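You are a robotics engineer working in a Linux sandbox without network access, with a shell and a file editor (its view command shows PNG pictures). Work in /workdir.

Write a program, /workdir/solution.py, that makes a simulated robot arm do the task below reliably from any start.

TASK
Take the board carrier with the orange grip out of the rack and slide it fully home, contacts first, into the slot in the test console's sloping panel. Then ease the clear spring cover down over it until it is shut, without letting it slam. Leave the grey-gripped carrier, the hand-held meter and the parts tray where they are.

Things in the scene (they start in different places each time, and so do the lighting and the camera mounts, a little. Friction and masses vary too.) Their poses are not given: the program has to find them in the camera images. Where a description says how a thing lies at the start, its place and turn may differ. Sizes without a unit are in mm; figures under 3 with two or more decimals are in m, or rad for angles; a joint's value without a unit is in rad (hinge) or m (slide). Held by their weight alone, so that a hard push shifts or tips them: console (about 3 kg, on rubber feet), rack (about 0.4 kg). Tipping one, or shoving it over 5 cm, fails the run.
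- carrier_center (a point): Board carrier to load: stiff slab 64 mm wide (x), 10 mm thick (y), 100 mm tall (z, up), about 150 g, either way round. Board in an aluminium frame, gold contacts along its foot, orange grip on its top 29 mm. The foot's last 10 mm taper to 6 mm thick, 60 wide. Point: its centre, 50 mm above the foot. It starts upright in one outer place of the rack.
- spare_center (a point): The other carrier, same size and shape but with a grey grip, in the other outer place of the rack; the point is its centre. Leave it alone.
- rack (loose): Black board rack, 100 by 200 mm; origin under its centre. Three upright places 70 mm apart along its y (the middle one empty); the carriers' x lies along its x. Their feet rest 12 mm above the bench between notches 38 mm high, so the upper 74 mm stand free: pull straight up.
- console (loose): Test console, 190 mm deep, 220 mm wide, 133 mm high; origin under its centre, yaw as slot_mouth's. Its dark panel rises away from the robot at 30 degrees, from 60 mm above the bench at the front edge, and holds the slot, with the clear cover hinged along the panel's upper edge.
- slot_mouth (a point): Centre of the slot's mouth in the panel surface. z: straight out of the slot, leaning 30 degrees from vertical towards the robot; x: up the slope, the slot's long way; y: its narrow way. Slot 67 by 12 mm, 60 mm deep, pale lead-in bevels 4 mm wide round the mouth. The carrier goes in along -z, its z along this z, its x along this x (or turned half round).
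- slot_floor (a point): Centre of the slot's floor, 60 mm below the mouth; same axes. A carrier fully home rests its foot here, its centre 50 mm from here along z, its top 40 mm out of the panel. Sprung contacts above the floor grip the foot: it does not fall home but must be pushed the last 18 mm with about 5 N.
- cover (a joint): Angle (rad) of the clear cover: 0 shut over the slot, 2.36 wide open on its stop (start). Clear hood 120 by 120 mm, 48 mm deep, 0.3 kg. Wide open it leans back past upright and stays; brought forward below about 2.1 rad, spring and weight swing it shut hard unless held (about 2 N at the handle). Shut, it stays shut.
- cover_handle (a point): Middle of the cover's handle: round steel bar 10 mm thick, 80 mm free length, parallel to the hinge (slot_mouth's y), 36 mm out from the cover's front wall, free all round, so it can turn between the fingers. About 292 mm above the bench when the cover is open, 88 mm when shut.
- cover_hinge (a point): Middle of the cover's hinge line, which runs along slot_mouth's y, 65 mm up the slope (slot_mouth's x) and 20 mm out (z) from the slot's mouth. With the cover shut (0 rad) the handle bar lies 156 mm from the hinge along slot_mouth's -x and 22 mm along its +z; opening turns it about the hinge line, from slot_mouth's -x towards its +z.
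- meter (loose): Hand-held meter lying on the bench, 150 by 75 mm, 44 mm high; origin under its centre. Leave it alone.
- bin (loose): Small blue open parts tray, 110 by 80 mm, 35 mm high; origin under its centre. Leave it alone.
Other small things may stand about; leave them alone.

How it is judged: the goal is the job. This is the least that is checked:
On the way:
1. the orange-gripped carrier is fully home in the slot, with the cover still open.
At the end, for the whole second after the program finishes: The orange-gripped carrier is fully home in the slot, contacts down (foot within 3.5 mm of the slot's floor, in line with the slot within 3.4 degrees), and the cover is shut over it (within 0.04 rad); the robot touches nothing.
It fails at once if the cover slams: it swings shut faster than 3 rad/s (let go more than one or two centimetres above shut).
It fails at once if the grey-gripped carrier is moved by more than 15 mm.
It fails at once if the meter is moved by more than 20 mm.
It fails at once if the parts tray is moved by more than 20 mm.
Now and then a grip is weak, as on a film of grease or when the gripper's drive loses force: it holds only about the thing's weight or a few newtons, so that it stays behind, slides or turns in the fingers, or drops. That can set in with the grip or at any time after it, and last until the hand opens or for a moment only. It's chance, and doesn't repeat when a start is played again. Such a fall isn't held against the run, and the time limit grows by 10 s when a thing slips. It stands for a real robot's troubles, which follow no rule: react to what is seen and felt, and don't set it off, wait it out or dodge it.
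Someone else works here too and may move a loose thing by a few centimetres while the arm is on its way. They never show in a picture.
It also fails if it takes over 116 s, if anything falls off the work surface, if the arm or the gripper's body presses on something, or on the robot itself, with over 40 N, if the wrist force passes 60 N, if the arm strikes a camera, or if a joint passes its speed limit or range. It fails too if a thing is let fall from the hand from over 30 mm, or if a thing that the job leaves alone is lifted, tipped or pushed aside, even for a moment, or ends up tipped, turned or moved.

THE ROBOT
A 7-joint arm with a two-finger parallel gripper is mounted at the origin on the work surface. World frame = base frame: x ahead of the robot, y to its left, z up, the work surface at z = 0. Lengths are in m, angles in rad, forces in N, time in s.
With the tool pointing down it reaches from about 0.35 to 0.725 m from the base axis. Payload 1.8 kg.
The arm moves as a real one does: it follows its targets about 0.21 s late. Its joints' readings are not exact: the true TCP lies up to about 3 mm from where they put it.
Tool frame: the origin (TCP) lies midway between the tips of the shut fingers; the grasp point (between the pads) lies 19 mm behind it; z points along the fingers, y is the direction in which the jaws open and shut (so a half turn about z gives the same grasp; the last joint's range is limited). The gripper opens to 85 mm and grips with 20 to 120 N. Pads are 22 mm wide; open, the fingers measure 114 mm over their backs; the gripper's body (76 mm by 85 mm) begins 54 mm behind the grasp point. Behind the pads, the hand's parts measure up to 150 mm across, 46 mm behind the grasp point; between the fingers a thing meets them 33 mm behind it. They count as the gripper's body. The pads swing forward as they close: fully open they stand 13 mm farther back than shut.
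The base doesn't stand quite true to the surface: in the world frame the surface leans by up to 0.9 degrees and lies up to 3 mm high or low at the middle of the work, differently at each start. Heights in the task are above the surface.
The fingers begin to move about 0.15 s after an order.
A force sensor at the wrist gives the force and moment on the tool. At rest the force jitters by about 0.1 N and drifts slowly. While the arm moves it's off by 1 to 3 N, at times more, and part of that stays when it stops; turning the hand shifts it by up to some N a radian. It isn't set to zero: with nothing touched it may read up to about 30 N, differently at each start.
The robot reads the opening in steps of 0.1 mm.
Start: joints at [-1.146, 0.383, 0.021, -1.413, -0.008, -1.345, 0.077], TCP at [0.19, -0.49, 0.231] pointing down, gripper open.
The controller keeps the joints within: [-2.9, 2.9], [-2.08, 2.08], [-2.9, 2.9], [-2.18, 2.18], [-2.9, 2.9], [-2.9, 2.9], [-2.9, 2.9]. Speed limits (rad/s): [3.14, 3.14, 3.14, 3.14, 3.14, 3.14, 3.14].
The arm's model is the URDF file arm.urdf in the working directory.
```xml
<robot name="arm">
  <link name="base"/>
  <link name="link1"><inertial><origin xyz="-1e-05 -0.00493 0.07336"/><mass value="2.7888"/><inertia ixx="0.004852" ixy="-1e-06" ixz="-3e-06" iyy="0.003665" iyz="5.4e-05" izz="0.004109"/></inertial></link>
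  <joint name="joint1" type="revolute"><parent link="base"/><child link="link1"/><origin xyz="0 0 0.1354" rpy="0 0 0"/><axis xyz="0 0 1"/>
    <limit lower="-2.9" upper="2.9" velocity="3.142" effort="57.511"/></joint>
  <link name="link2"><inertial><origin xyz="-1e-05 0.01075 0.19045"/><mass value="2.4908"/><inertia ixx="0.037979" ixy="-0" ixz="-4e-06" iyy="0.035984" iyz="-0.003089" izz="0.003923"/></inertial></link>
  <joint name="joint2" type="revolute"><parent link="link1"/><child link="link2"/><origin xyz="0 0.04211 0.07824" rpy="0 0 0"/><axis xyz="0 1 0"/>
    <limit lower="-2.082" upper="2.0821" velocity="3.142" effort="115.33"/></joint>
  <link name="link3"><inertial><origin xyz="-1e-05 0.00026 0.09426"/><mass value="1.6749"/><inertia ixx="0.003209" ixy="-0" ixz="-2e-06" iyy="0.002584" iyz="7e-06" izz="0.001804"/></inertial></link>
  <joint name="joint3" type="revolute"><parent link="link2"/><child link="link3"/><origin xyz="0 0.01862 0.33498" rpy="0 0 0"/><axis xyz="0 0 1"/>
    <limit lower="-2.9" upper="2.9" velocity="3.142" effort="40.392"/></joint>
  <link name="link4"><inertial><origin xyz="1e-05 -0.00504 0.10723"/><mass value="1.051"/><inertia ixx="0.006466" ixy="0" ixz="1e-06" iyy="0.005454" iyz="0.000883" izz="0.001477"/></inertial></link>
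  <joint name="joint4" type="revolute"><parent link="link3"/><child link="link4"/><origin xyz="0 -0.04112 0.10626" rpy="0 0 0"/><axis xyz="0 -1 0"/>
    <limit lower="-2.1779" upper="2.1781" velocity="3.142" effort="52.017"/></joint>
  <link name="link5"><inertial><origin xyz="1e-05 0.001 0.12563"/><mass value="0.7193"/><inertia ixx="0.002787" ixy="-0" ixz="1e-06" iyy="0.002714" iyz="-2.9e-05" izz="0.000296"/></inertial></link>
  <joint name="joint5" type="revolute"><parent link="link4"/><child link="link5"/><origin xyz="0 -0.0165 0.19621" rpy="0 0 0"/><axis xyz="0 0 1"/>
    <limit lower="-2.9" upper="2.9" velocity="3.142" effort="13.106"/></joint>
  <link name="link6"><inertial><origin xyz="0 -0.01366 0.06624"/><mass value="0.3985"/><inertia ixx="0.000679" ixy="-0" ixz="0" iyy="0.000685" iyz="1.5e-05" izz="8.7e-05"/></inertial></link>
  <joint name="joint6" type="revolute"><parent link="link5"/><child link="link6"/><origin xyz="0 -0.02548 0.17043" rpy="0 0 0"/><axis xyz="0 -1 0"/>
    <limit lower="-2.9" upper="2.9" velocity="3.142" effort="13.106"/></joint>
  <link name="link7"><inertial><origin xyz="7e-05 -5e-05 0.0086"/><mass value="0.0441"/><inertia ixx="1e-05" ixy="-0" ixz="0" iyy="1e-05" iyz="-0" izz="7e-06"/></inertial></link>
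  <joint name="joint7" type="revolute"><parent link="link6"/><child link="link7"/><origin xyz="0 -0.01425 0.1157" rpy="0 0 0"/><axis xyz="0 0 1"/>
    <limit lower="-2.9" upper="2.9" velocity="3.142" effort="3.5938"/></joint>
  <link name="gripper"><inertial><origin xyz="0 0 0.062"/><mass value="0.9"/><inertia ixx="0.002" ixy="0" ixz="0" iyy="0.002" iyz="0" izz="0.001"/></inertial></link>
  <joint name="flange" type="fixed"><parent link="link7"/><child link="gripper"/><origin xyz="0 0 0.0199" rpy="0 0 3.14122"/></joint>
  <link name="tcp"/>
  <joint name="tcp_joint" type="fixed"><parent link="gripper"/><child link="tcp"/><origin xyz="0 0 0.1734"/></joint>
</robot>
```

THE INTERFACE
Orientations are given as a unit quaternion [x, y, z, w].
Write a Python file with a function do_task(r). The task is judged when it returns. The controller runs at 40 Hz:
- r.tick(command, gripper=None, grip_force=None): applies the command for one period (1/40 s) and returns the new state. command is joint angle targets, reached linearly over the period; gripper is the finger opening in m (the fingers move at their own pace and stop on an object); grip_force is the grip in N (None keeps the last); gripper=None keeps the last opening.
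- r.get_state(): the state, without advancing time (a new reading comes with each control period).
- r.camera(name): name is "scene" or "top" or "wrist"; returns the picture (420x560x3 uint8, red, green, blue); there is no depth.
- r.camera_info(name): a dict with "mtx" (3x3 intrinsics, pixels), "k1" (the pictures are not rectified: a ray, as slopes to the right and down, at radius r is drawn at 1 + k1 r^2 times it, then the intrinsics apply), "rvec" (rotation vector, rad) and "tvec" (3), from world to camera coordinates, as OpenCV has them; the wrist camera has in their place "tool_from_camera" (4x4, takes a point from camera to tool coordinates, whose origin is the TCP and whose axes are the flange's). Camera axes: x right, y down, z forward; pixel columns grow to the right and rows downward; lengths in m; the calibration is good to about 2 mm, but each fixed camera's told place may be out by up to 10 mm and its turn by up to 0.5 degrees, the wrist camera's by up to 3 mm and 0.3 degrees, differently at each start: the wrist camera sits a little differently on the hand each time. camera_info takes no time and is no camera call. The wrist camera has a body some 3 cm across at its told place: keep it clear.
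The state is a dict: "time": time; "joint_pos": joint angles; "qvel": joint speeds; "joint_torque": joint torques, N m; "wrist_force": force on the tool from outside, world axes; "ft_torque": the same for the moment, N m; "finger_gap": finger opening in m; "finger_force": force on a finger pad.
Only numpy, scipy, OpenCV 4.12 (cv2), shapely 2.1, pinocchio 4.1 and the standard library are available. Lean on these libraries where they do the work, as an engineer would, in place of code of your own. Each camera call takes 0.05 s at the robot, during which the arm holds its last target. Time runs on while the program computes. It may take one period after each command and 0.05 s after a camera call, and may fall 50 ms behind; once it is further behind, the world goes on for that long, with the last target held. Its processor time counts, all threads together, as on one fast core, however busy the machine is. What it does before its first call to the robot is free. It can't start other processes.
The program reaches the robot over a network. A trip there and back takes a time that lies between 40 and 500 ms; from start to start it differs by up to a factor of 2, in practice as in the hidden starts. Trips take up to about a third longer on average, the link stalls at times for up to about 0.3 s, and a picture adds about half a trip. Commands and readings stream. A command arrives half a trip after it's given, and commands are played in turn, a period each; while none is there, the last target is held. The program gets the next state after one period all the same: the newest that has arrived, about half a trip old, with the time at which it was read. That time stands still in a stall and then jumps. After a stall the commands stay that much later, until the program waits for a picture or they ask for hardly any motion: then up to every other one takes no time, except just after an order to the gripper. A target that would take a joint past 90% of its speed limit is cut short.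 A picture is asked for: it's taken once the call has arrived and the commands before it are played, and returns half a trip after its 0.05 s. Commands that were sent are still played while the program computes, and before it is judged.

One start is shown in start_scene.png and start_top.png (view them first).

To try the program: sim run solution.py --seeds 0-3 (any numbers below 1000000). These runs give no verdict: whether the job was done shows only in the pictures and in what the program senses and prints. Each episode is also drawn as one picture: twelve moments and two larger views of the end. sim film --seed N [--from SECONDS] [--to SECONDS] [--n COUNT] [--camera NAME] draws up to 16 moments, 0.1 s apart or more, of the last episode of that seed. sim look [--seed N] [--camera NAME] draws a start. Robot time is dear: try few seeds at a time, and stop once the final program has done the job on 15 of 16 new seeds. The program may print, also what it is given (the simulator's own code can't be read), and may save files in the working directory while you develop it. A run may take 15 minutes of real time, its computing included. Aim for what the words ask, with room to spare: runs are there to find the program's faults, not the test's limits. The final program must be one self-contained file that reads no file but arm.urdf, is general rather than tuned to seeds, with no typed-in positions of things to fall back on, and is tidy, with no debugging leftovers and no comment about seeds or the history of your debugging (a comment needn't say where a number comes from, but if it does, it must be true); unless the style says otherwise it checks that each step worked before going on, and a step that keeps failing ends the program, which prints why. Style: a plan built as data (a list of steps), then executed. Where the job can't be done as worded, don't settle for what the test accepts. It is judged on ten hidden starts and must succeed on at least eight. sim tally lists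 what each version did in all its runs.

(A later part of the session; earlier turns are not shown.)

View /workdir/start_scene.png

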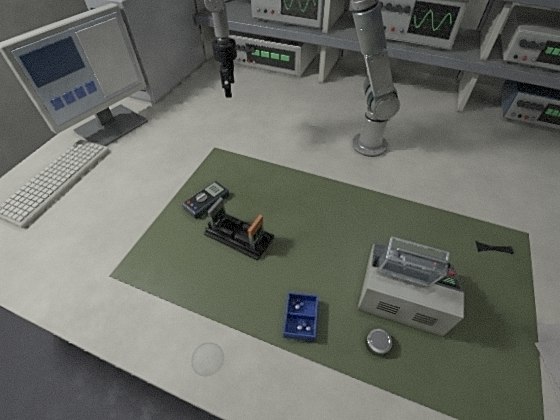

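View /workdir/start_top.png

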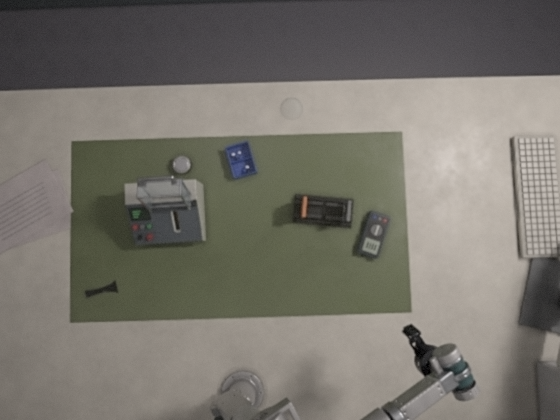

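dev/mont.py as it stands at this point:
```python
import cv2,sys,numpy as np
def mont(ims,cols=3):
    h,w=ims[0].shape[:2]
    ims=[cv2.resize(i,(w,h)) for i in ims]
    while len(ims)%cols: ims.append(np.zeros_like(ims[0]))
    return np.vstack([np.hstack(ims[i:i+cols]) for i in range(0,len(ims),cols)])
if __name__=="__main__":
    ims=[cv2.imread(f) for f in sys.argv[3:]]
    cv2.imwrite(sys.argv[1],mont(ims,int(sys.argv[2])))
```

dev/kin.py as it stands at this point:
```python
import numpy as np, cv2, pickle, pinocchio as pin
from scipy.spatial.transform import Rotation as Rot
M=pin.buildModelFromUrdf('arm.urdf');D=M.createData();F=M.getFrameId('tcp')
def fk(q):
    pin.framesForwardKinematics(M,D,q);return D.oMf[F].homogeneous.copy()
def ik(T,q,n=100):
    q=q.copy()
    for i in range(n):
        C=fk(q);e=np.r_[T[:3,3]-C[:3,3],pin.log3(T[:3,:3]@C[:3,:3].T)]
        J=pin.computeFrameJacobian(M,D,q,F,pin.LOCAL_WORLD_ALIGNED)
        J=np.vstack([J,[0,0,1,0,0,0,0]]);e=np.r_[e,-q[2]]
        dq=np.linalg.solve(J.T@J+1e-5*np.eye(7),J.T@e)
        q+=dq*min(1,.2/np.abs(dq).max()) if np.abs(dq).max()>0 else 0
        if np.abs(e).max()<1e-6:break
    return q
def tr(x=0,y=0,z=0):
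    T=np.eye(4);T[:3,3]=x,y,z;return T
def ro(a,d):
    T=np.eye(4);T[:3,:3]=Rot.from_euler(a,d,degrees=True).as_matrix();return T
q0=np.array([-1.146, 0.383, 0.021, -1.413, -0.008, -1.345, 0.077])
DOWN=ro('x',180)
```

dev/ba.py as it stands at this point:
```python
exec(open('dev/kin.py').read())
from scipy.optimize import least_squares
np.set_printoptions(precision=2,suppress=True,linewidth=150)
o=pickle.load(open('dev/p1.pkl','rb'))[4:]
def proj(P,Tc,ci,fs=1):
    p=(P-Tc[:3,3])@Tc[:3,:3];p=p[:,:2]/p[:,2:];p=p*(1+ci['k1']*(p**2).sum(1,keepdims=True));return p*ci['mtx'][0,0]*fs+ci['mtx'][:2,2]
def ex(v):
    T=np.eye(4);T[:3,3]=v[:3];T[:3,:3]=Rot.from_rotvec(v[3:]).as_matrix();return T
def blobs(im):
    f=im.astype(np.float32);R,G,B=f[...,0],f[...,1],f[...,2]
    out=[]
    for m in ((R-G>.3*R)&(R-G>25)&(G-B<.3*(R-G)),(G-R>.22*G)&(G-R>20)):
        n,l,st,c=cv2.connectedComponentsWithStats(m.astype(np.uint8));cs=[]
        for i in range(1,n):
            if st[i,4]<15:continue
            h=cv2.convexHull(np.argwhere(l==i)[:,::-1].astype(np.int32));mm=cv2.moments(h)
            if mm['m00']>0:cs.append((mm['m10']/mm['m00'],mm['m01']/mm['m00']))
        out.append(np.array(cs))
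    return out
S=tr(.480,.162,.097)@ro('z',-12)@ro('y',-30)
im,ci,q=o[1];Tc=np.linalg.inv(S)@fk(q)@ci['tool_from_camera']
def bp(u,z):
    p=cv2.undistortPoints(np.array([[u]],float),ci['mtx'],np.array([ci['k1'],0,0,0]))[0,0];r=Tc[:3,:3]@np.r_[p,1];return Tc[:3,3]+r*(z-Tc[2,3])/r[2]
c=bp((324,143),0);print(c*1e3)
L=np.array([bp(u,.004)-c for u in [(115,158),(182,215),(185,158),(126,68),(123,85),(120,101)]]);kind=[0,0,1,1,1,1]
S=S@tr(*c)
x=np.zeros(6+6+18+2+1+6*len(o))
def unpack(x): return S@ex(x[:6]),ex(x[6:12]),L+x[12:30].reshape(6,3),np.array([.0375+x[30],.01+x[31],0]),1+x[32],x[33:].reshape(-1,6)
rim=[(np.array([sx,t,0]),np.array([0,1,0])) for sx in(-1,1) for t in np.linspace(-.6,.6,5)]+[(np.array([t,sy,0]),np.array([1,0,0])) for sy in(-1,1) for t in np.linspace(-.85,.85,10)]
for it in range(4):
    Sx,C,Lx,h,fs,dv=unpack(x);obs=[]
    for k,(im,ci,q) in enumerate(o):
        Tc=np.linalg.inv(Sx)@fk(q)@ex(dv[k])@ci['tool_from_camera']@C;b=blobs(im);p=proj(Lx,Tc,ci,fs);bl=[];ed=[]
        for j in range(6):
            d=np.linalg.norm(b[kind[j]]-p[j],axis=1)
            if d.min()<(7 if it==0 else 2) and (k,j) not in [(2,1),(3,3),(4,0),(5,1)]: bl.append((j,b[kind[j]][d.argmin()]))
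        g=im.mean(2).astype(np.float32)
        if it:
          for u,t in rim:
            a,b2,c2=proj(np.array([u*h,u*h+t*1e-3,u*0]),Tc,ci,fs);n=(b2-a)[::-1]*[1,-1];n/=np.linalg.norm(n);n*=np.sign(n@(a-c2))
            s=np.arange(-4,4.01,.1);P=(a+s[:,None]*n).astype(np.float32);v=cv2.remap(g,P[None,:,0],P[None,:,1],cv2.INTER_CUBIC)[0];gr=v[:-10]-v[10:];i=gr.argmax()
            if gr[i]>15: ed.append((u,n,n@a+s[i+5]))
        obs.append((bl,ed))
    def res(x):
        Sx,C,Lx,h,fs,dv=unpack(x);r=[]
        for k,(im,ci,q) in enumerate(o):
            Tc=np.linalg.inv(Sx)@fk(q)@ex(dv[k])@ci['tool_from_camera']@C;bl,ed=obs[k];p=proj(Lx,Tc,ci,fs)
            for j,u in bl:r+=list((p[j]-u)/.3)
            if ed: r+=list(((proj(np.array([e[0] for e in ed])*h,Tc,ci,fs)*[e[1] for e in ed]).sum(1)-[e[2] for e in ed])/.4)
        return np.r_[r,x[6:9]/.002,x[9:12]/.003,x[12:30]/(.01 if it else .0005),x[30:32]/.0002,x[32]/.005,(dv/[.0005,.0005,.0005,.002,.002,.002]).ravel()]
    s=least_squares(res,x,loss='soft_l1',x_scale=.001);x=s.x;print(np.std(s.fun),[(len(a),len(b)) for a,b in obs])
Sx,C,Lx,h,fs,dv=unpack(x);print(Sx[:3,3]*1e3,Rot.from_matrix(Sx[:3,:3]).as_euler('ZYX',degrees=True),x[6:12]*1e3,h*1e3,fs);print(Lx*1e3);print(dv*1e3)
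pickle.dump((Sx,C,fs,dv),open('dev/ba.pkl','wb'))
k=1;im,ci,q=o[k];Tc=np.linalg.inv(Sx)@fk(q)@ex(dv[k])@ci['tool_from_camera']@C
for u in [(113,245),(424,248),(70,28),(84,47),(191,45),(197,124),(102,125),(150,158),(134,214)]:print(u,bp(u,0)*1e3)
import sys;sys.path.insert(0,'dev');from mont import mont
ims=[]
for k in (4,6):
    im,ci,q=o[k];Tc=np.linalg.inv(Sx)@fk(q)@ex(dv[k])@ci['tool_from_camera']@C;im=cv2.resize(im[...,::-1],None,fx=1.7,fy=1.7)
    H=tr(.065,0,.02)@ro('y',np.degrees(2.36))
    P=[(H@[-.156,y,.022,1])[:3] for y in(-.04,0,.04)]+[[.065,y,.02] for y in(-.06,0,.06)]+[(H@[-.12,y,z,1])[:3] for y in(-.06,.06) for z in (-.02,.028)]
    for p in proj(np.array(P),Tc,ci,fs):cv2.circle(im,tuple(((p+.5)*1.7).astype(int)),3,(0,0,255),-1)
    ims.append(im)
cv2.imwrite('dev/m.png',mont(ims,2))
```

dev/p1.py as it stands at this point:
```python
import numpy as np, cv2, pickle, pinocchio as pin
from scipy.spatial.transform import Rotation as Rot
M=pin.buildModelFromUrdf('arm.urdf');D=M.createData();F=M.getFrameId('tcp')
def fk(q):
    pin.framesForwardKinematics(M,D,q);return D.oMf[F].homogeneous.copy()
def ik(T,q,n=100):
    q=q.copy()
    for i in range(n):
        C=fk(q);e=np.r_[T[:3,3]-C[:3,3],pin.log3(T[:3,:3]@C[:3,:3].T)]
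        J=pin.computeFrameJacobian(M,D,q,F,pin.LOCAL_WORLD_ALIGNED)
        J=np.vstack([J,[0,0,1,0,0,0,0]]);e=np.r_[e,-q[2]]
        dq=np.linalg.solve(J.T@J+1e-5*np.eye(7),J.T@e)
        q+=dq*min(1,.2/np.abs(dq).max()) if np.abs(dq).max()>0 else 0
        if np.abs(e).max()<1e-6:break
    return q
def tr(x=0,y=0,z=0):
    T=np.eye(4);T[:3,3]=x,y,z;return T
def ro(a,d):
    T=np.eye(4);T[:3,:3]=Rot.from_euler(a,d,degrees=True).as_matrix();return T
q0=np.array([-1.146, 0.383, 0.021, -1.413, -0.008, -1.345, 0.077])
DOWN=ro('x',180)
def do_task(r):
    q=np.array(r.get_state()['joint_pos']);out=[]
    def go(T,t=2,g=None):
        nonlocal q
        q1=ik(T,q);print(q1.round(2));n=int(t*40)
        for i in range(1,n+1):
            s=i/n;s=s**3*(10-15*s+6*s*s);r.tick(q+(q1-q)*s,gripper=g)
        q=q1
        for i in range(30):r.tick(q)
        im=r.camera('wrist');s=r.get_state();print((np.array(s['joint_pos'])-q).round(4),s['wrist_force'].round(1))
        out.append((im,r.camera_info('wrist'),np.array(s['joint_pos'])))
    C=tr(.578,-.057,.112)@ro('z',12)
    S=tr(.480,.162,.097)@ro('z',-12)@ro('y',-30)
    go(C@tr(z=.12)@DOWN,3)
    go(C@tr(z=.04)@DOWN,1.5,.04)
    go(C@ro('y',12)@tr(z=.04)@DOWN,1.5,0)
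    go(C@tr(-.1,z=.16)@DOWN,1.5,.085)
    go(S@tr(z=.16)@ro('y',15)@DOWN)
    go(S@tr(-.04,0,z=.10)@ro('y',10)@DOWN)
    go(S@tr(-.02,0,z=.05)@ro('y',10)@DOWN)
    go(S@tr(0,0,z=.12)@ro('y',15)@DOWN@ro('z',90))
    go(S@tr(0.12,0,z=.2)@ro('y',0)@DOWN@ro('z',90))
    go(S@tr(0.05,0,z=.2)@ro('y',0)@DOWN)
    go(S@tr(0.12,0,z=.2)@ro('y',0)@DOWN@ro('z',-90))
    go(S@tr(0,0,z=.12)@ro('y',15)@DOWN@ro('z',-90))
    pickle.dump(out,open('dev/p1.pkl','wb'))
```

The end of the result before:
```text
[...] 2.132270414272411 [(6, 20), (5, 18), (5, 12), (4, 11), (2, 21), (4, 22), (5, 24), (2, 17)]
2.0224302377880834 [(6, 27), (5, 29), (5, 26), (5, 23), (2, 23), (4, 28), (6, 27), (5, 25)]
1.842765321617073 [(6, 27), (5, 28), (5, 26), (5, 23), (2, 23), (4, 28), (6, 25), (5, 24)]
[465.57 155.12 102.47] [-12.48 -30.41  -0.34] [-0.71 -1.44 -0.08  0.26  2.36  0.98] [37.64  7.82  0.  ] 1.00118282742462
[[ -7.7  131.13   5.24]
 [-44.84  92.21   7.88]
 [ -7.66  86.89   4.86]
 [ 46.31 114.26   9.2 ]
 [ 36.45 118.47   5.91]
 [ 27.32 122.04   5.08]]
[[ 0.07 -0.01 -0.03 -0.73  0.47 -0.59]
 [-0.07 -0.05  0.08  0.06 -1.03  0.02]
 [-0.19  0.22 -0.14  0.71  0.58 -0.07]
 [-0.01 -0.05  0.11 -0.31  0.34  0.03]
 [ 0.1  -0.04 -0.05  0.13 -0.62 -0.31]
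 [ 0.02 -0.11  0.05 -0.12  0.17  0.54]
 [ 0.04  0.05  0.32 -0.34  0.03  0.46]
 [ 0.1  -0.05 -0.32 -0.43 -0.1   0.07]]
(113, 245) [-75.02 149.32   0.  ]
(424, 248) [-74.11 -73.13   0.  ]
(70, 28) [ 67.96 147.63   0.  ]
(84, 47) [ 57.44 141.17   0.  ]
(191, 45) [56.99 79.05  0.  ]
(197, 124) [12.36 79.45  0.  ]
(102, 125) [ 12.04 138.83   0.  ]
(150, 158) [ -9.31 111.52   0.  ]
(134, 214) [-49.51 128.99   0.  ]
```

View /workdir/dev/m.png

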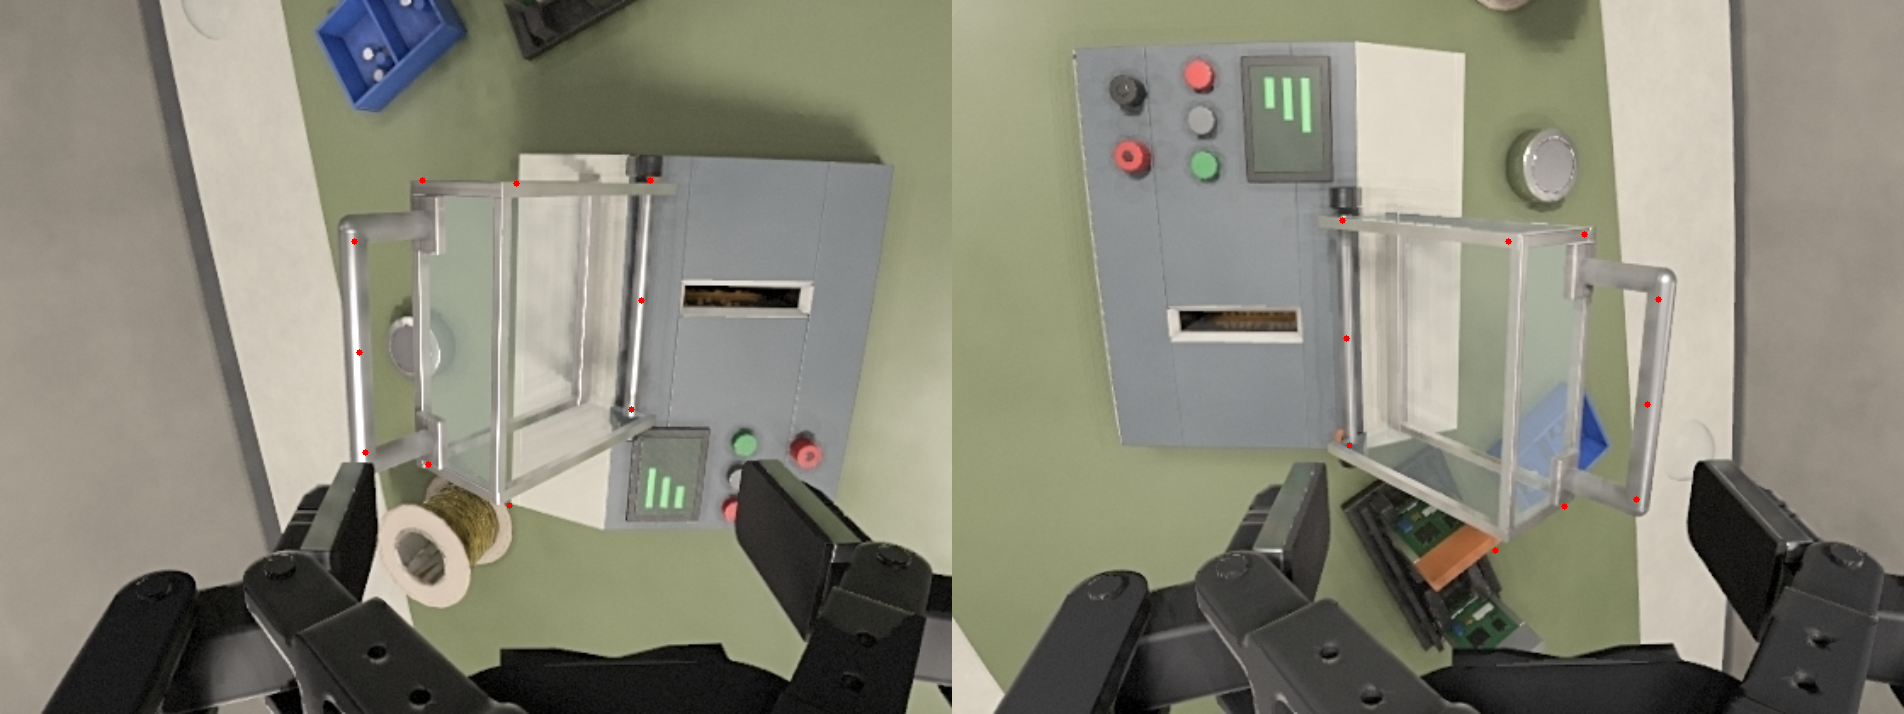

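```bash
cd /workdir; python3 - <<'E'
s=open('dev/ba.py').read()
s=s.replace("S=S@tr(*c)","S=tr(.4656,.1551,.1025)@ro('z',-12.5)@ro('y',-30.3)@tr(0,.002,0);L=np.array([[-7.7,129,5],[-44.8,90,8],[-7.7,85,5],[45.5,113,4],[36.4,116.5,4],[27.3,120,4]])/1e3")
s=s.replace("range(4):","range(7):").replace("x[30:32]/.0002","x[30:32]/(.0002 if it>4 else 1e-6)").replace("(7 if it==0 else 2)","(5 if it<3 else 2)").replace("np.arange(-4,4.01,.1)","np.arange(-4,7.01,.1)")
open('dev/ba.py','w').write(s)
E
python3 dev/ba.py; python3 - <<'E'
import pickle,cv2,sys,glob,numpy as np;sys.path.insert(0,'dev');from mont import mont
o=[pickle.load(open(f,'rb'))['wrist'][0][250:380,150:540,::-1] for f in sorted(glob.glob('dev/st_*'))]
cv2.imwrite('dev/m2.png',cv2.resize(mont(o,2),None,fx=2.3,fy=2.3,interpolation=cv2.INTER_CUBIC))
E
```

View /workdir/dev/m.png

View /workdir/dev/m2.png

```text
[-11.6   -8.64   0.  ]
0.4245212526896914 [(6, 0), (5, 0), (4, 0), (5, 0), (2, 0), (4, 0), (6, 0), (5, 0)]
1.149617566153115 [(6, 30), (5, 30), (5, 30), (5, 28), (2, 29), (4, 29), (6, 27), (5, 28)]
0.7794371042970492 [(6, 30), (5, 30), (5, 30), (5, 28), (2, 29), (4, 29), (6, 27), (5, 27)]
0.7762723641737231 [(6, 30), (5, 30), (5, 30), (5, 28), (2, 29), (4, 29), (6, 27), (5, 27)]
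0.7746671712248978 [(6, 30), (5, 30), (5, 30), (5, 28), (2, 29), (4, 29), (6, 27), (5, 27)]
0.7374010395713922 [(6, 30), (5, 30), (5, 30), (5, 28), (2, 29), (4, 29), (6, 27), (5, 27)]
0.735129108204329 [(6, 30), (5, 30), (5, 30), (5, 28), (2, 29), (4, 29), (6, 27), (5, 27)]
[466.07 157.56 102.71] [-12.48 -30.14  -0.02] [-1.   -1.33 -0.24  0.41  3.32  0.67] [37.56 10.2   0.  ] 1.0022338182001551
[[ -7.71 128.44   4.71]
 [-44.8   89.61   7.32]
 [ -7.64  84.32   4.6 ]
 [ 46.24 111.6    9.41]
 [ 36.35 115.8    5.81]
 [ 27.21 119.37   4.79]]
[[-0.03 -0.02  0.09 -0.36  0.61  0.31]
 [ 0.06 -0.12  0.15 -0.43 -1.29 -0.5 ]
 [-0.13  0.06 -0.19 -0.38 -0.01 -0.66]
 [-0.01  0.02 -0.01 -0.03  0.16 -0.09]
 [ 0.13 -0.03 -0.03  0.11 -0.55 -0.57]
 [ 0.01 -0.   -0.03  0.24  0.55  0.3 ]
 [ 0.02 -0.02  0.28 -0.07  0.17  0.76]
 [ 0.02  0.05 -0.25 -0.27  0.21  0.4 ]]
(113, 245) [-74.24 146.04   0.  ]
(424, 248) [-74.01 -75.58   0.  ]
(70, 28) [ 67.78 144.93   0.  ]
(84, 47) [ 57.32 138.47   0.  ]
(191, 45) [56.93 76.69  0.  ]
(197, 124) [12.43 76.97  0.  ]
(102, 125) [ 12.13 135.98   0.  ]
(150, 158) [ -9.11 108.81   0.  ]
(134, 214) [-49.01 126.     0.  ]
```

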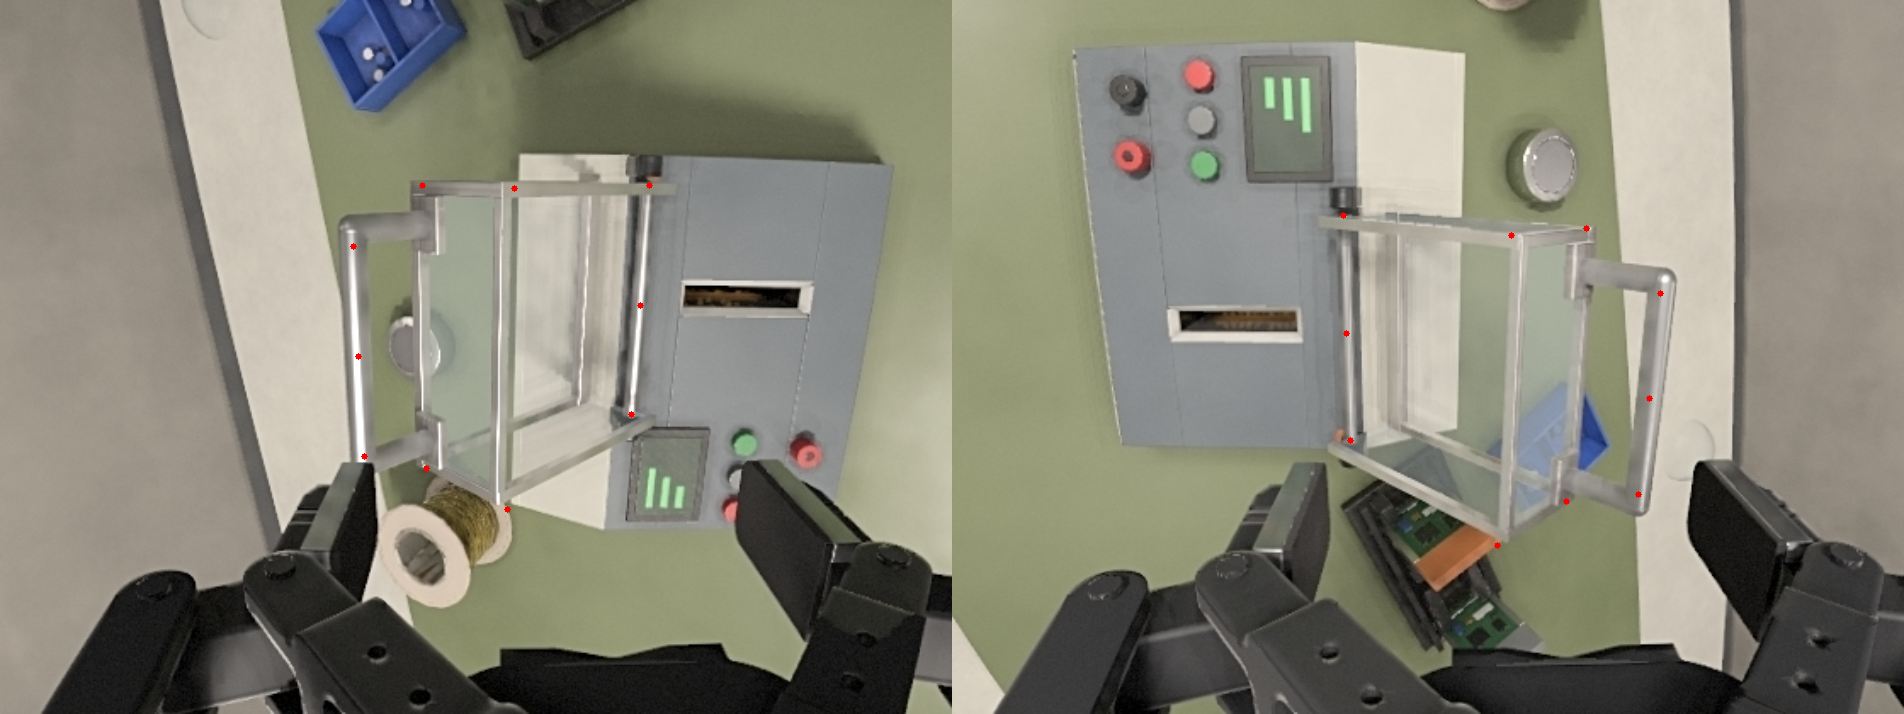

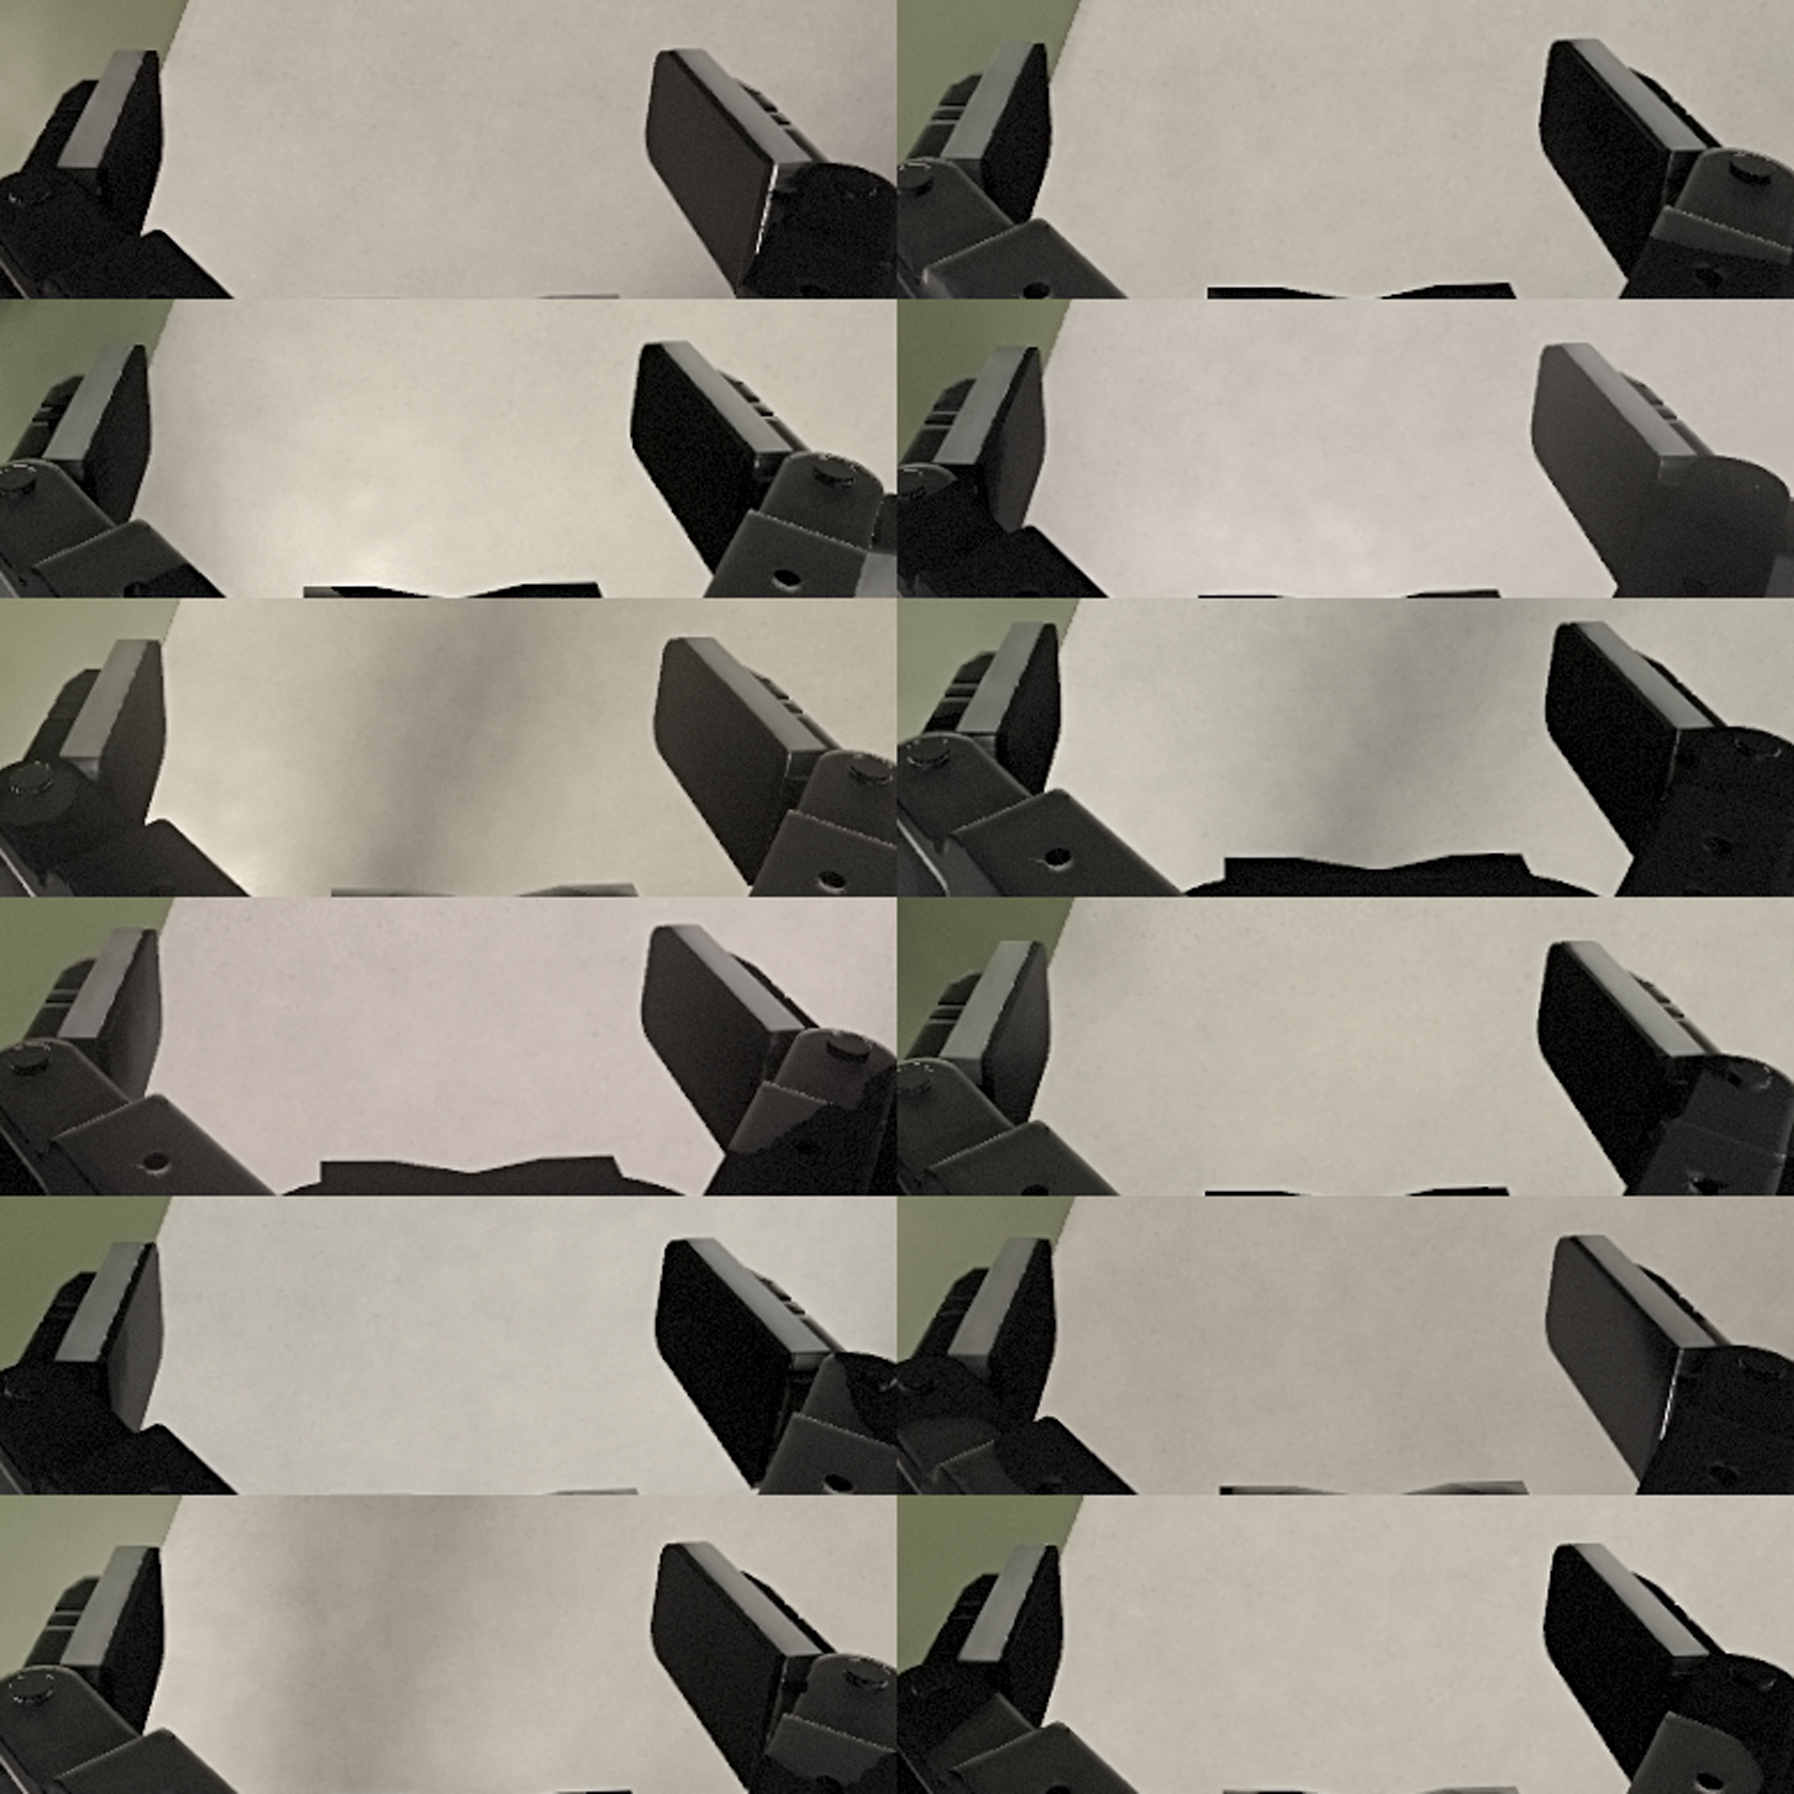

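```bash
cd /workdir; cat > dev/head.py <<'E'
"""Load the orange-gripped carrier into the console's slot and ease the cover shut.

The job is the list PLAN at the end of this file; do_task executes it.

Poses are 4x4 matrices, in m and rad. Frames:
  carrier  origin in the middle of its top face, x across its width, z from foot to grip
  slot     origin in the middle of the mouth, x up the slope, z out of the slot
  tool     origin at the TCP, y the jaws' direction, z along the fingers, camera on the +x side
"""
from collections import Counter, deque, namedtuple
from itertools import product

import cv2
import numpy as np
import pinocchio as pin
from scipy.optimize import least_squares
from scipy.spatial.distance import cdist

cv2.setNumThreads(1)
inv, norm, rad = np.linalg.inv, np.linalg.norm, np.radians
MM = 0.001


class StepFailed(Exception):
    """A step's check did not pass; the text says what was seen or felt."""


# ---------------------------------------------------------------- geometry

def shift(x=0.0, y=0.0, z=0.0):
    pose = np.eye(4)
    pose[:3, 3] = x, y, z
    return pose


def turn(x=0.0, y=0.0, z=0.0):
    pose = np.eye(4)
    pose[:3, :3] = pin.exp3(np.array([x, y, z], float))
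    return pose


def nudged(pose, twist):
    """The pose shifted and turned in its own axes."""
    return pose @ shift(*twist[:3]) @ turn(*twist[3:])


def difference(a, b):
    """The twist for which nudged(a, twist) is b."""
    step = inv(a) @ b
    return np.r_[step[:3, 3], pin.log3(step[:3, :3])]


def close(a, b, distance, angle):
    twist = difference(a, b)
    return norm(twist[:3]) < distance and norm(twist[3:]) < angle


def apply(pose, points):
    return np.asarray(points) @ pose[:3, :3].T + pose[:3, 3]


def yaw_of(pose):
    return np.arctan2(-pose[0, 1], pose[1, 1])


def box(xs, ys, zs):
    """Corners of a box whose extents are given in mm."""
    return np.array(list(product(xs, ys, zs)), float) * MM


DOWN = turn(x=np.pi)

CARRIER_HEIGHT = 100 * MM
CARRIER_BOX = box((-32, 32), (-5, 5), (-100, 0))
GRIP_BOX = box((-32, 32), (-5, 5), (-29, 0))
RACKED_TOP = 112 * MM

SLOPE = turn(y=-rad(30))
MOUTH_HEIGHT = 97.5 * MM
SLOT_DEPTH = 60 * MM
HOME = shift(z=CARRIER_HEIGHT - SLOT_DEPTH)
RIM = np.array([37.5, 10, 0]) * MM
# Coloured marks on the panel in the slot's frame, triangulated from wrist pictures:
# a red button and terminal; a green button and the display's three bars.
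MARKS = {"red": np.array([[-7.7, 128.4, 4.7], [-44.8, 89.6, 7.3]]) * MM,
         "green": np.array([[-7.6, 84.3, 4.6], [45.2, 113.6, 4.5],
                            [36.2, 116.5, 4.5], [27.2, 119.5, 4.5]]) * MM}

HINGE = shift(65 * MM, 0, 20 * MM)
HANDLE_ARM = np.array([-156, 0, 22]) * MM
COVER_OPEN = 2.36


# ---------------------------------------------------------------- vision

class View:
    """A picture together with the pose of the camera that took it."""

    def __init__(self, image, info, pose):
        self.rgb = image.astype(np.float32)
        self.mtx, self.k1, self.pose = np.array(info["mtx"]), info["k1"], pose
        self.hidden = np.ones(image.shape[:2], np.uint8)
        self.hidden[3:-3, 3:-3] = 0

    def project(self, points):
        local = (np.atleast_2d(points) - self.pose[:3, 3]) @ self.pose[:3, :3]
        slopes = np.clip(local[:, :2] / np.maximum(local[:, 2:], 0.01), -1.4, 1.4)
        slopes *= 1 + self.k1 * (slopes ** 2).sum(axis=1, keepdims=True)
        return slopes @ self.mtx[:2, :2].T + self.mtx[:2, 2]

    def at_height(self, pixel, height):
        """The point at this height that is drawn at this pixel."""
        slopes = cv2.undistortPoints(np.array([[pixel]], float), self.mtx, np.array([self.k1, 0, 0, 0]))
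        ray = self.pose[:3, :3] @ np.r_[slopes.ravel(), 1]
        return self.pose[:3, 3] + ray * (height - self.pose[2, 3]) / ray[2]

    def pixels_per_m(self, point):
        return self.mtx[0, 0] / norm(point - self.pose[:3, 3])

    def outline(self, corners):
        pixels = self.project(corners)
        return pixels[cv2.convexHull(pixels.astype(np.float32), returnPoints=False).ravel()]

    def hide(self, corners):
        """Rule out the part of the picture that this convex body covers."""
        outline = np.round(self.outline(corners)).astype(np.int32)
        cv2.fillConvexPoly(self.hidden, outline, 1)
        cv2.polylines(self.hidden, [outline], True, 1, 5)

    def shows(self, pixels):
        limit = np.array(self.hidden.shape[::-1]) - 1
        columns, rows = np.clip(np.round(pixels).astype(int), 0, limit).T
        return self.hidden[rows, columns] == 0

    def spots(self, colour):
        """Centres of the wholly visible red or green patches."""
        r, g, b = cv2.split(self.rgb)
        if colour == "red":
            mask = (r - g > 0.3 * r) & (r - g > 20) & (g - b < 0.3 * (r - g))
        else:
            mask = (g - r > 0.22 * g) & (g - r > 18) & (g - b > 10)
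        centres = []
        for contour in cv2.findContours(mask.astype(np.uint8), cv2.RETR_EXTERNAL, cv2.CHAIN_APPROX_NONE)[0]:
            m = cv2.moments(cv2.convexHull(contour))
            if m["m00"] >= 1 and self.shows(contour[:, 0]).all():
                centres.append((m["m10"] / m["m00"], m["m01"] / m["m00"]))
        return np.reshape(centres, (-1, 2))

    def find_edges(self, pose, edges, reach):
        """Look for bright-to-dark steps within reach pixels of a model's straight edges.

        Each edge is (start, end, a direction towards its dark side). Returns a function that
        gives, for any pose of the model, how far in pixels its edges lie from the steps found.
        """
        grey = self.rgb.mean(axis=2)
        offsets = np.arange(-reach, reach + 0.1, 0.25)
        points, normals, places = [], [], []
        for start, end, dark in edges:
            along = np.linspace(start, end, max(4, int(norm(end - start) / (3 * MM))))
            pixels = self.project(apply(pose, along))
            normal = (pixels[-1] - pixels[0])[::-1] * (1, -1)
            side = self.project(apply(pose, start + MM * np.array(dark)))[0] - pixels[0]
            normal *= np.sign(normal @ side) / norm(normal)
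            scan = (pixels[:, None] + offsets[:, None] * normal).astype(np.float32)
            level = cv2.remap(grey, scan, None, cv2.INTER_CUBIC)
            drop = level[:, :-6] - level[:, 6:]
            found = self.shows(pixels) & (drop.max(axis=1) > 12)
            points.extend(along[found])
            normals.extend([normal] * found.sum())
            places.extend((pixels @ normal + offsets[drop.argmax(axis=1) + 3])[found])
        points, normals = np.reshape(points, (-1, 3)), np.reshape(normals, (-1, 2))
        return lambda trial: (self.project(apply(trial, points)) * normals).sum(axis=1) - places


def fit_pose(errors, expected, spread, start=None):
    """The pose that makes errors(pose), in pixels, small.

    spread says how far from the expected pose it is likely to be, in that pose's axes:
    three lengths in mm and three angles in degrees.
    """
    spread = np.r_[np.array(spread[:3]) * MM, rad(spread[3:])]

    def cost(x):
        scaled = errors(nudged(expected, x * spread)) / 0.7
        return np.r_[np.sign(scaled) * np.sqrt(np.log1p(scaled ** 2)), x]

    x = np.zeros(6) if start is None else difference(expected, start) / spread
    return nudged(expected, least_squares(cost, x, method="lm", ftol=1e-4, max_nfev=200).x * spread)


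def fit_camera_mount(view, gap):
    """The wrist camera's true pose on the tool, from the outline of the wide-open pads."""
    edges = []
    for side in (-1, 1):
        face = side * gap / 2 / MM
        for start, end, dark in (((7, face, -13), (-7, face, -13), (0, side, 0)),
                                 ((-11, face, -19), (-11, face, -29), (0, side, 0)),
                                 ((11, face + side * 2, -13), (11, face + side * 6, -13), (-1, 0, 0))):
            edges.append((np.array(start) * MM, np.array(end) * MM, dark))
    tool = np.eye(4)
    for reach in (14, 6, 3):
        errors = view.find_edges(tool, edges, reach)
        tool = fit_pose(errors, np.eye(4), (2, 2, 2, 0.15, 0.15, 0.15), tool)
    if (abs(errors(tool)) < 1).sum() < 14:
        raise StepFailed("the fingers' outline is not clear in the wrist picture")
    return inv(tool) @ view.pose


def search_slot(view):
    """A rough pose of the slot: the one that best explains the red and green patches."""
    spots = {colour: view.spots(colour) for colour in MARKS}
    if not all(len(found) for found in spots.values()):
        raise StepFailed("the console's panel is not in sight")

    def misfit(slot):
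        gaps = np.concatenate([cdist(view.project(apply(slot, marks)), spots[colour]).min(axis=1)
                               for colour, marks in MARKS.items()])
        return np.minimum(gaps / view.pixels_per_m(slot[:3, 3]), 15 * MM).mean()

    trials = []
    for spot, mark in product(spots["red"], MARKS["red"]):
        anchor = shift(*view.at_height(spot, MOUTH_HEIGHT + apply(SLOPE, mark)[2]))
        trials += [anchor @ turn(z=yaw) @ SLOPE @ shift(*-mark) for yaw in rad(np.arange(-60, 61, 2))]
    best = min(trials, key=misfit)
    if misfit(best) > 9 * MM:
        raise StepFailed("nothing in sight matches the console's panel")
    return best


def fit_slot(view, slot):
    """The slot's exact pose in a wrist picture, from the marks and the slot's pale rim."""
    spots = {colour: view.spots(colour) for colour in MARKS}
    rim = [(RIM * (side, -0.7, 0), RIM * (side, 0.7, 0), (side, 0, 0)) for side in (-1, 1)]
    rim += [(RIM * (-0.9, side, 0), RIM * (0.9, side, 0), (0, side, 0)) for side in (-1, 1)]
    level = shift(*slot[:2, 3], MOUTH_HEIGHT) @ turn(z=yaw_of(slot))
    for reach, edges in ((6 * MM, []), (5 * MM, rim), (2.5 * MM, rim), (2 * MM, rim)):
        reach *= view.pixels_per_m(slot[:3, 3])
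        marks, seen = [], []
        for colour, points in MARKS.items():
            gaps = cdist(view.project(apply(slot, points)), spots[colour])
            near = gaps.min(axis=1) < reach
            marks.extend(points[near])
            seen.extend(spots[colour][gaps.argmin(axis=1)[near]])
        if len(marks) < 3:
            raise StepFailed("too few of the panel's marks are in sight")
        rim_errors = view.find_edges(slot, edges, reach)

        def errors(base):
            trial = base @ SLOPE
            return np.r_[2 * (view.project(apply(trial, marks)) - seen).ravel(), rim_errors(trial)]

        slot = fit_pose(errors, level, (30, 30, 4, 0.5, 0.5, 10), slot @ inv(SLOPE)) @ SLOPE
    if (abs(rim_errors(slot)) < 1).sum() < 10:
        raise StepFailed("the slot's rim is not where the panel's marks put it")
    return slot


def grip_contour(view):
    """Points on the visible border of the largest orange patch."""
    r, g, b = cv2.split(view.rgb)
    orange = (r - g > 0.17 * r) & (r - g > 20) & (g - b > 0.3 * (r - g)) & (r - b > 0.38 * r)
    count, labels, stats, _ = cv2.connectedComponentsWithStats((orange & (view.hidden == 0)).astype(np.uint8))
    if count < 2 or stats[1:, cv2.CC_STAT_AREA].max() < 30:
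        raise StepFailed("the orange grip is not in sight")
    patch = labels == 1 + stats[1:, cv2.CC_STAT_AREA].argmax()
    around = cv2.dilate(patch.astype(np.uint8), np.ones((7, 7), np.uint8))
    x, y, w, h = cv2.boundingRect(around)
    zoom = 4
    strength = cv2.resize(((r - g) * around)[y:y + h, x:x + w], None, fx=zoom, fy=zoom)
    inside = (strength > 0.45 * np.median((r - g)[patch])).astype(np.uint8)
    border = max(cv2.findContours(inside, cv2.RETR_EXTERNAL, cv2.CHAIN_APPROX_NONE)[0], key=cv2.contourArea)
    border = (border[:, 0] + 0.5) / zoom - 0.5 + (x, y)
    border = border[view.shows(border)]
    if len(border) < 30:
        raise StepFailed("the orange grip is all but hidden")
    return border[::max(1, len(border) // 100)]


def grip_errors(view, contour, carrier):
    """How far in pixels each contour point lies outside the grip of a carrier at this pose."""
    outline = view.outline(apply(carrier, GRIP_BOX))
    sides = np.roll(outline, -1, axis=0) - outline
    normals = sides[:, ::-1] * (1, -1) / (norm(sides, axis=1, keepdims=True) + 1e-9)
    return (contour @ normals.T - (outline * normals).sum(axis=1)).max(axis=1)


def fit_carrier(view, contour, expected, spread, start=None):
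    """The carrier's pose from the grip's contour, and the share of the contour that it explains."""
    for softness in (10, 1):
        start = fit_pose(lambda pose: grip_errors(view, contour, pose) / softness, expected, spread, start)
    return start, np.mean(abs(grip_errors(view, contour, start)) < 1.5)


def find_upright_carrier(view):
    contour = grip_contour(view)
    top = np.array([view.at_height(pixel, RACKED_TOP)[:2] for pixel in contour])
    middle = top.mean(axis=0)
    along = np.linalg.svd(top - middle, full_matrices=False)[2][0]
    along *= np.sign(along[0])
    rough = shift(*middle, RACKED_TOP) @ turn(z=np.arctan2(along[1], along[0]))
    return fit_carrier(view, contour, rough, (30, 30, 4, 0.5, 0.3, 20))
E
cat > dev/t1.py <<'E'
exec(open('dev/head.py').read())
import pickle,glob,time,sys
sys.path.insert(0,'dev');from kin import fk
from scipy.spatial.transform import Rotation as Rot
np.set_printoptions(precision=2,suppress=True,linewidth=150)
def sh(T):return np.r_[T[:3,3]*1e3,Rot.from_matrix(T[:3,:3]).as_euler('ZYX',degrees=True)]
def top(im,ci): return View(im,ci,inv(shift(*ci['tvec'])@turn(*ci['rvec'])))
a=[]
for f in sorted(glob.glob('dev/st_*')):
    d=pickle.load(open(f,'rb'));im,ci=d['wrist'];t=time.time()
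    m=fit_camera_mount(View(im,ci,ci['tool_from_camera']),.0854);a.append(sh(m@inv(ci['tool_from_camera'])));print(f,a[-1],time.time()-t)
    if '897877' in f:m0=m;ci0=d['top'][1];nom=ci['tool_from_camera']
print(np.mean(a,0),np.std(a,0))
Sx,C,fs,dv=pickle.load(open('dev/ba.pkl','rb'));print('BA',sh(nom@C@inv(nom)))
for i in list(range(1,9))+list(range(11,35)):
    v=top(cv2.imread(f'pics/look_{i}.png')[...,::-1],ci0);t=time.time()
    try: c,s=find_upright_carrier(v);print(i,sh(search_slot(v))[:4],sh(c)[:4],round(s,2),round(time.time()-t,2))
    except StepFailed as e:print(i,e)
for k,(im,ci,q) in enumerate(pickle.load(open('dev/p1.pkl','rb'))):
    v=View(im,ci,fk(q)@m0);t=time.time()
    if k<4:c,s=find_upright_carrier(v);print(sh(c),s,time.time()-t)
    else:
        S=fit_slot(v,search_slot(v));print(sh(S),time.time()-t,[cdist(v.project(apply(S,m)),v.spots(c)).min(1) for c,m in MARKS.items()])
E
python3 dev/t1.py
```

```text
dev/st_130008.pkl [ 3.2   0.03  1.52 -0.02  0.01  0.02] 0.02550673484802246
dev/st_156091.pkl [-0.79  1.08  1.84  0.02  0.   -0.02] 0.020533323287963867
dev/st_266119.pkl [ 2.37  2.29  0.26 -0.04  0.01  0.03] 0.018908262252807617
dev/st_342283.pkl [ 2.1   2.4   1.9   0.05  0.01 -0.01] 0.0203096866607666
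dev/st_356163.pkl [ 1.02 -0.73  2.39  0.05  0.01 -0.  ] 0.02256011962890625
dev/st_453780.pkl [-1.15 -0.26  0.48 -0.06  0.02  0.04] 0.01954340934753418
dev/st_581328.pkl [ 0.21  0.39 -0.5   0.03  0.01 -0.  ] 0.020068645477294922
dev/st_666165.pkl [ 0.13  1.32  1.92 -0.02  0.    0.01] 0.018602609634399414
dev/st_707785.pkl [ 1.1  -0.53  3.69  0.1   0.01 -0.03] 0.022641658782958984
dev/st_770241.pkl [0.81 0.35 2.82 0.05 0.01 0.  ] 0.02597951889038086
dev/st_897877.pkl [ 2.6  -0.41  2.55  0.06  0.01 -0.01] 0.022686243057250977
dev/st_924858.pkl [ 3.25 -0.39  1.07 -0.04  0.01  0.04] 0.024007797241210938
[1.24 0.46 1.66 0.01 0.01 0.01] [1.42 1.03 1.13 0.05 0.   0.02]
BA [ 1.4  -0.5   0.12 -0.02  0.02 -0.19]
1 [473.   164.48  97.5  -14.  ] [580.93 -56.38 114.04  10.55] 0.57 0.04
2 [556.09  51.04  97.5   12.  ] [ 609.36 -283.32  114.11   -2.01] 0.62 0.03
3 [556.03 129.95  97.5  -12.  ] [475.55 -30.07 114.36  -7.33] 0.6 0.03
4 [609.67 163.5   97.5    0.  ] [ 574.52 -212.94  115.24  -20.87] 0.56 0.04
5 [564.75  35.66  97.5  -14.  ] [ 444.93 -300.96  114.45  -12.52] 0.61 0.04
6 [538.09 228.75  97.5   -6.  ] [ 514.22 -176.51  115.81  -22.39] 0.56 0.04
7 [544.54 201.91  97.5   -4.  ] [ 563.17 -111.73  115.72   -9.96] 0.61 0.03
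8 [457.5   71.34  97.5   -8.  ] [ 513.6  -271.72  114.3     5.83] 0.62 0.03
11 [472.19 149.11  97.5    4.  ] [ 516.15 -235.48  113.98  -20.19] 0.58 0.03
12 [569.84 156.68  97.5    6.  ] [ 435.69 -141.44  113.73   10.87] 0.51 0.04
13 the console's panel is not in sight
14 [435.56 189.51  97.5  -12.  ] [ 374.36 -272.6   117.33  -23.31] 0.65 0.04
15 [614.31 101.    97.5  -10.  ] [ 437.42 -224.6   114.25   -8.02] 0.61 0.03
16 [553.33  89.18  97.5   -6.  ] [ 492.04 -203.99  116.15   -9.71] 0.62 0.03
17 [536.62 185.51  97.5    8.  ] [ 689.74 -211.88  116.27   28.14] 0.63 0.03
18 [480.25  75.56  97.5  -14.  ] [ 604.81 -385.12  114.83   -5.22] 1.0 0.02
19 [441.55 132.52  97.5   -4.  ] [ 558.27 -440.84  115.25    8.65] 1.0 0.03
20 [604.72   2.86  97.5   -6.  ] [ 602.34 -346.39  117.66   12.68] 0.77 0.03
21 [559.93 209.33  97.5  -14.  ] [ 610.18 -321.43  114.99   10.37] 0.73 0.03
22 [538.5  255.04  97.5  -12.  ] [ 497.23 -345.45  114.52  -12.61] 1.0 0.03
23 [595.3  173.89  97.5    0.  ] [ 440.21 -192.36  115.5     4.25] 0.61 0.03
24 [560.13 167.54  97.5   -8.  ] [ 613.02 -171.99  115.02  -15.31] 0.58 0.04
25 [464.79 121.01  97.5    4.  ] [ 554.15 -242.32  114.58   18.9 ] 0.59 0.03
26 [507.59 243.01  97.5  -12.  ] [ 631.03 -182.59  113.36    5.79] 0.56 0.04
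27 [515.3 180.4  97.5  -2. ] [525.67 -55.18 114.24  -4.77] 0.59 0.04
28 [603.79 121.96  97.5    0.  ] [ 469.96 -251.54  113.97    6.48] 0.61 0.03
29 [475.63 107.72  97.5    2.  ] [ 484.56 -293.39  117.02  -19.54] 0.66 0.04
30 [528.84 -13.87  97.5   -6.  ] [ 449.76 -281.21  116.86  -20.56] 0.63 0.04
31 [465.47 101.2   97.5  -14.  ] [ 625.18 -207.49  115.4    38.72] 0.71 0.03
32 [591.09 -11.25  97.5   -4.  ] [ 1160.43 -1040.16   113.12     1.41] 0.27 0.03
33 [526.88  59.54  97.5    2.  ] [ 526.93 -205.09  115.56  -22.4 ] 0.58 0.03
34 [599.42 111.35  97.5   -4.  ] [ 577.01 -226.18  113.93    0.31] 0.6 0.03
[571.18 -65.86 106.22  11.07   0.02   0.81] 1.0 0.010117530822753906
[573.02 -65.69 110.64  11.16  -0.08   1.46] 1.0 0.010602712631225586
[595.81 -60.09 115.74  10.95   0.02   0.33] 0.7053571428571429 0.012521028518676758
[573.31 -64.88 112.92  11.01   0.01   0.85] 1.0 0.008841753005981445
Traceback (most recent call last):
  File "/workdir/dev/t1.py", line 23, in <module>
    S=fit_slot(v,search_slot(v));print(sh(S),time.time()-t,[cdist(v.project(apply(S,m)),v.spots(c)).min(1) for c,m in MARKS.items()])
  File "<string>", line 254, in fit_slot
StepFailed: the slot's rim is not where the panel's marks put it
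```

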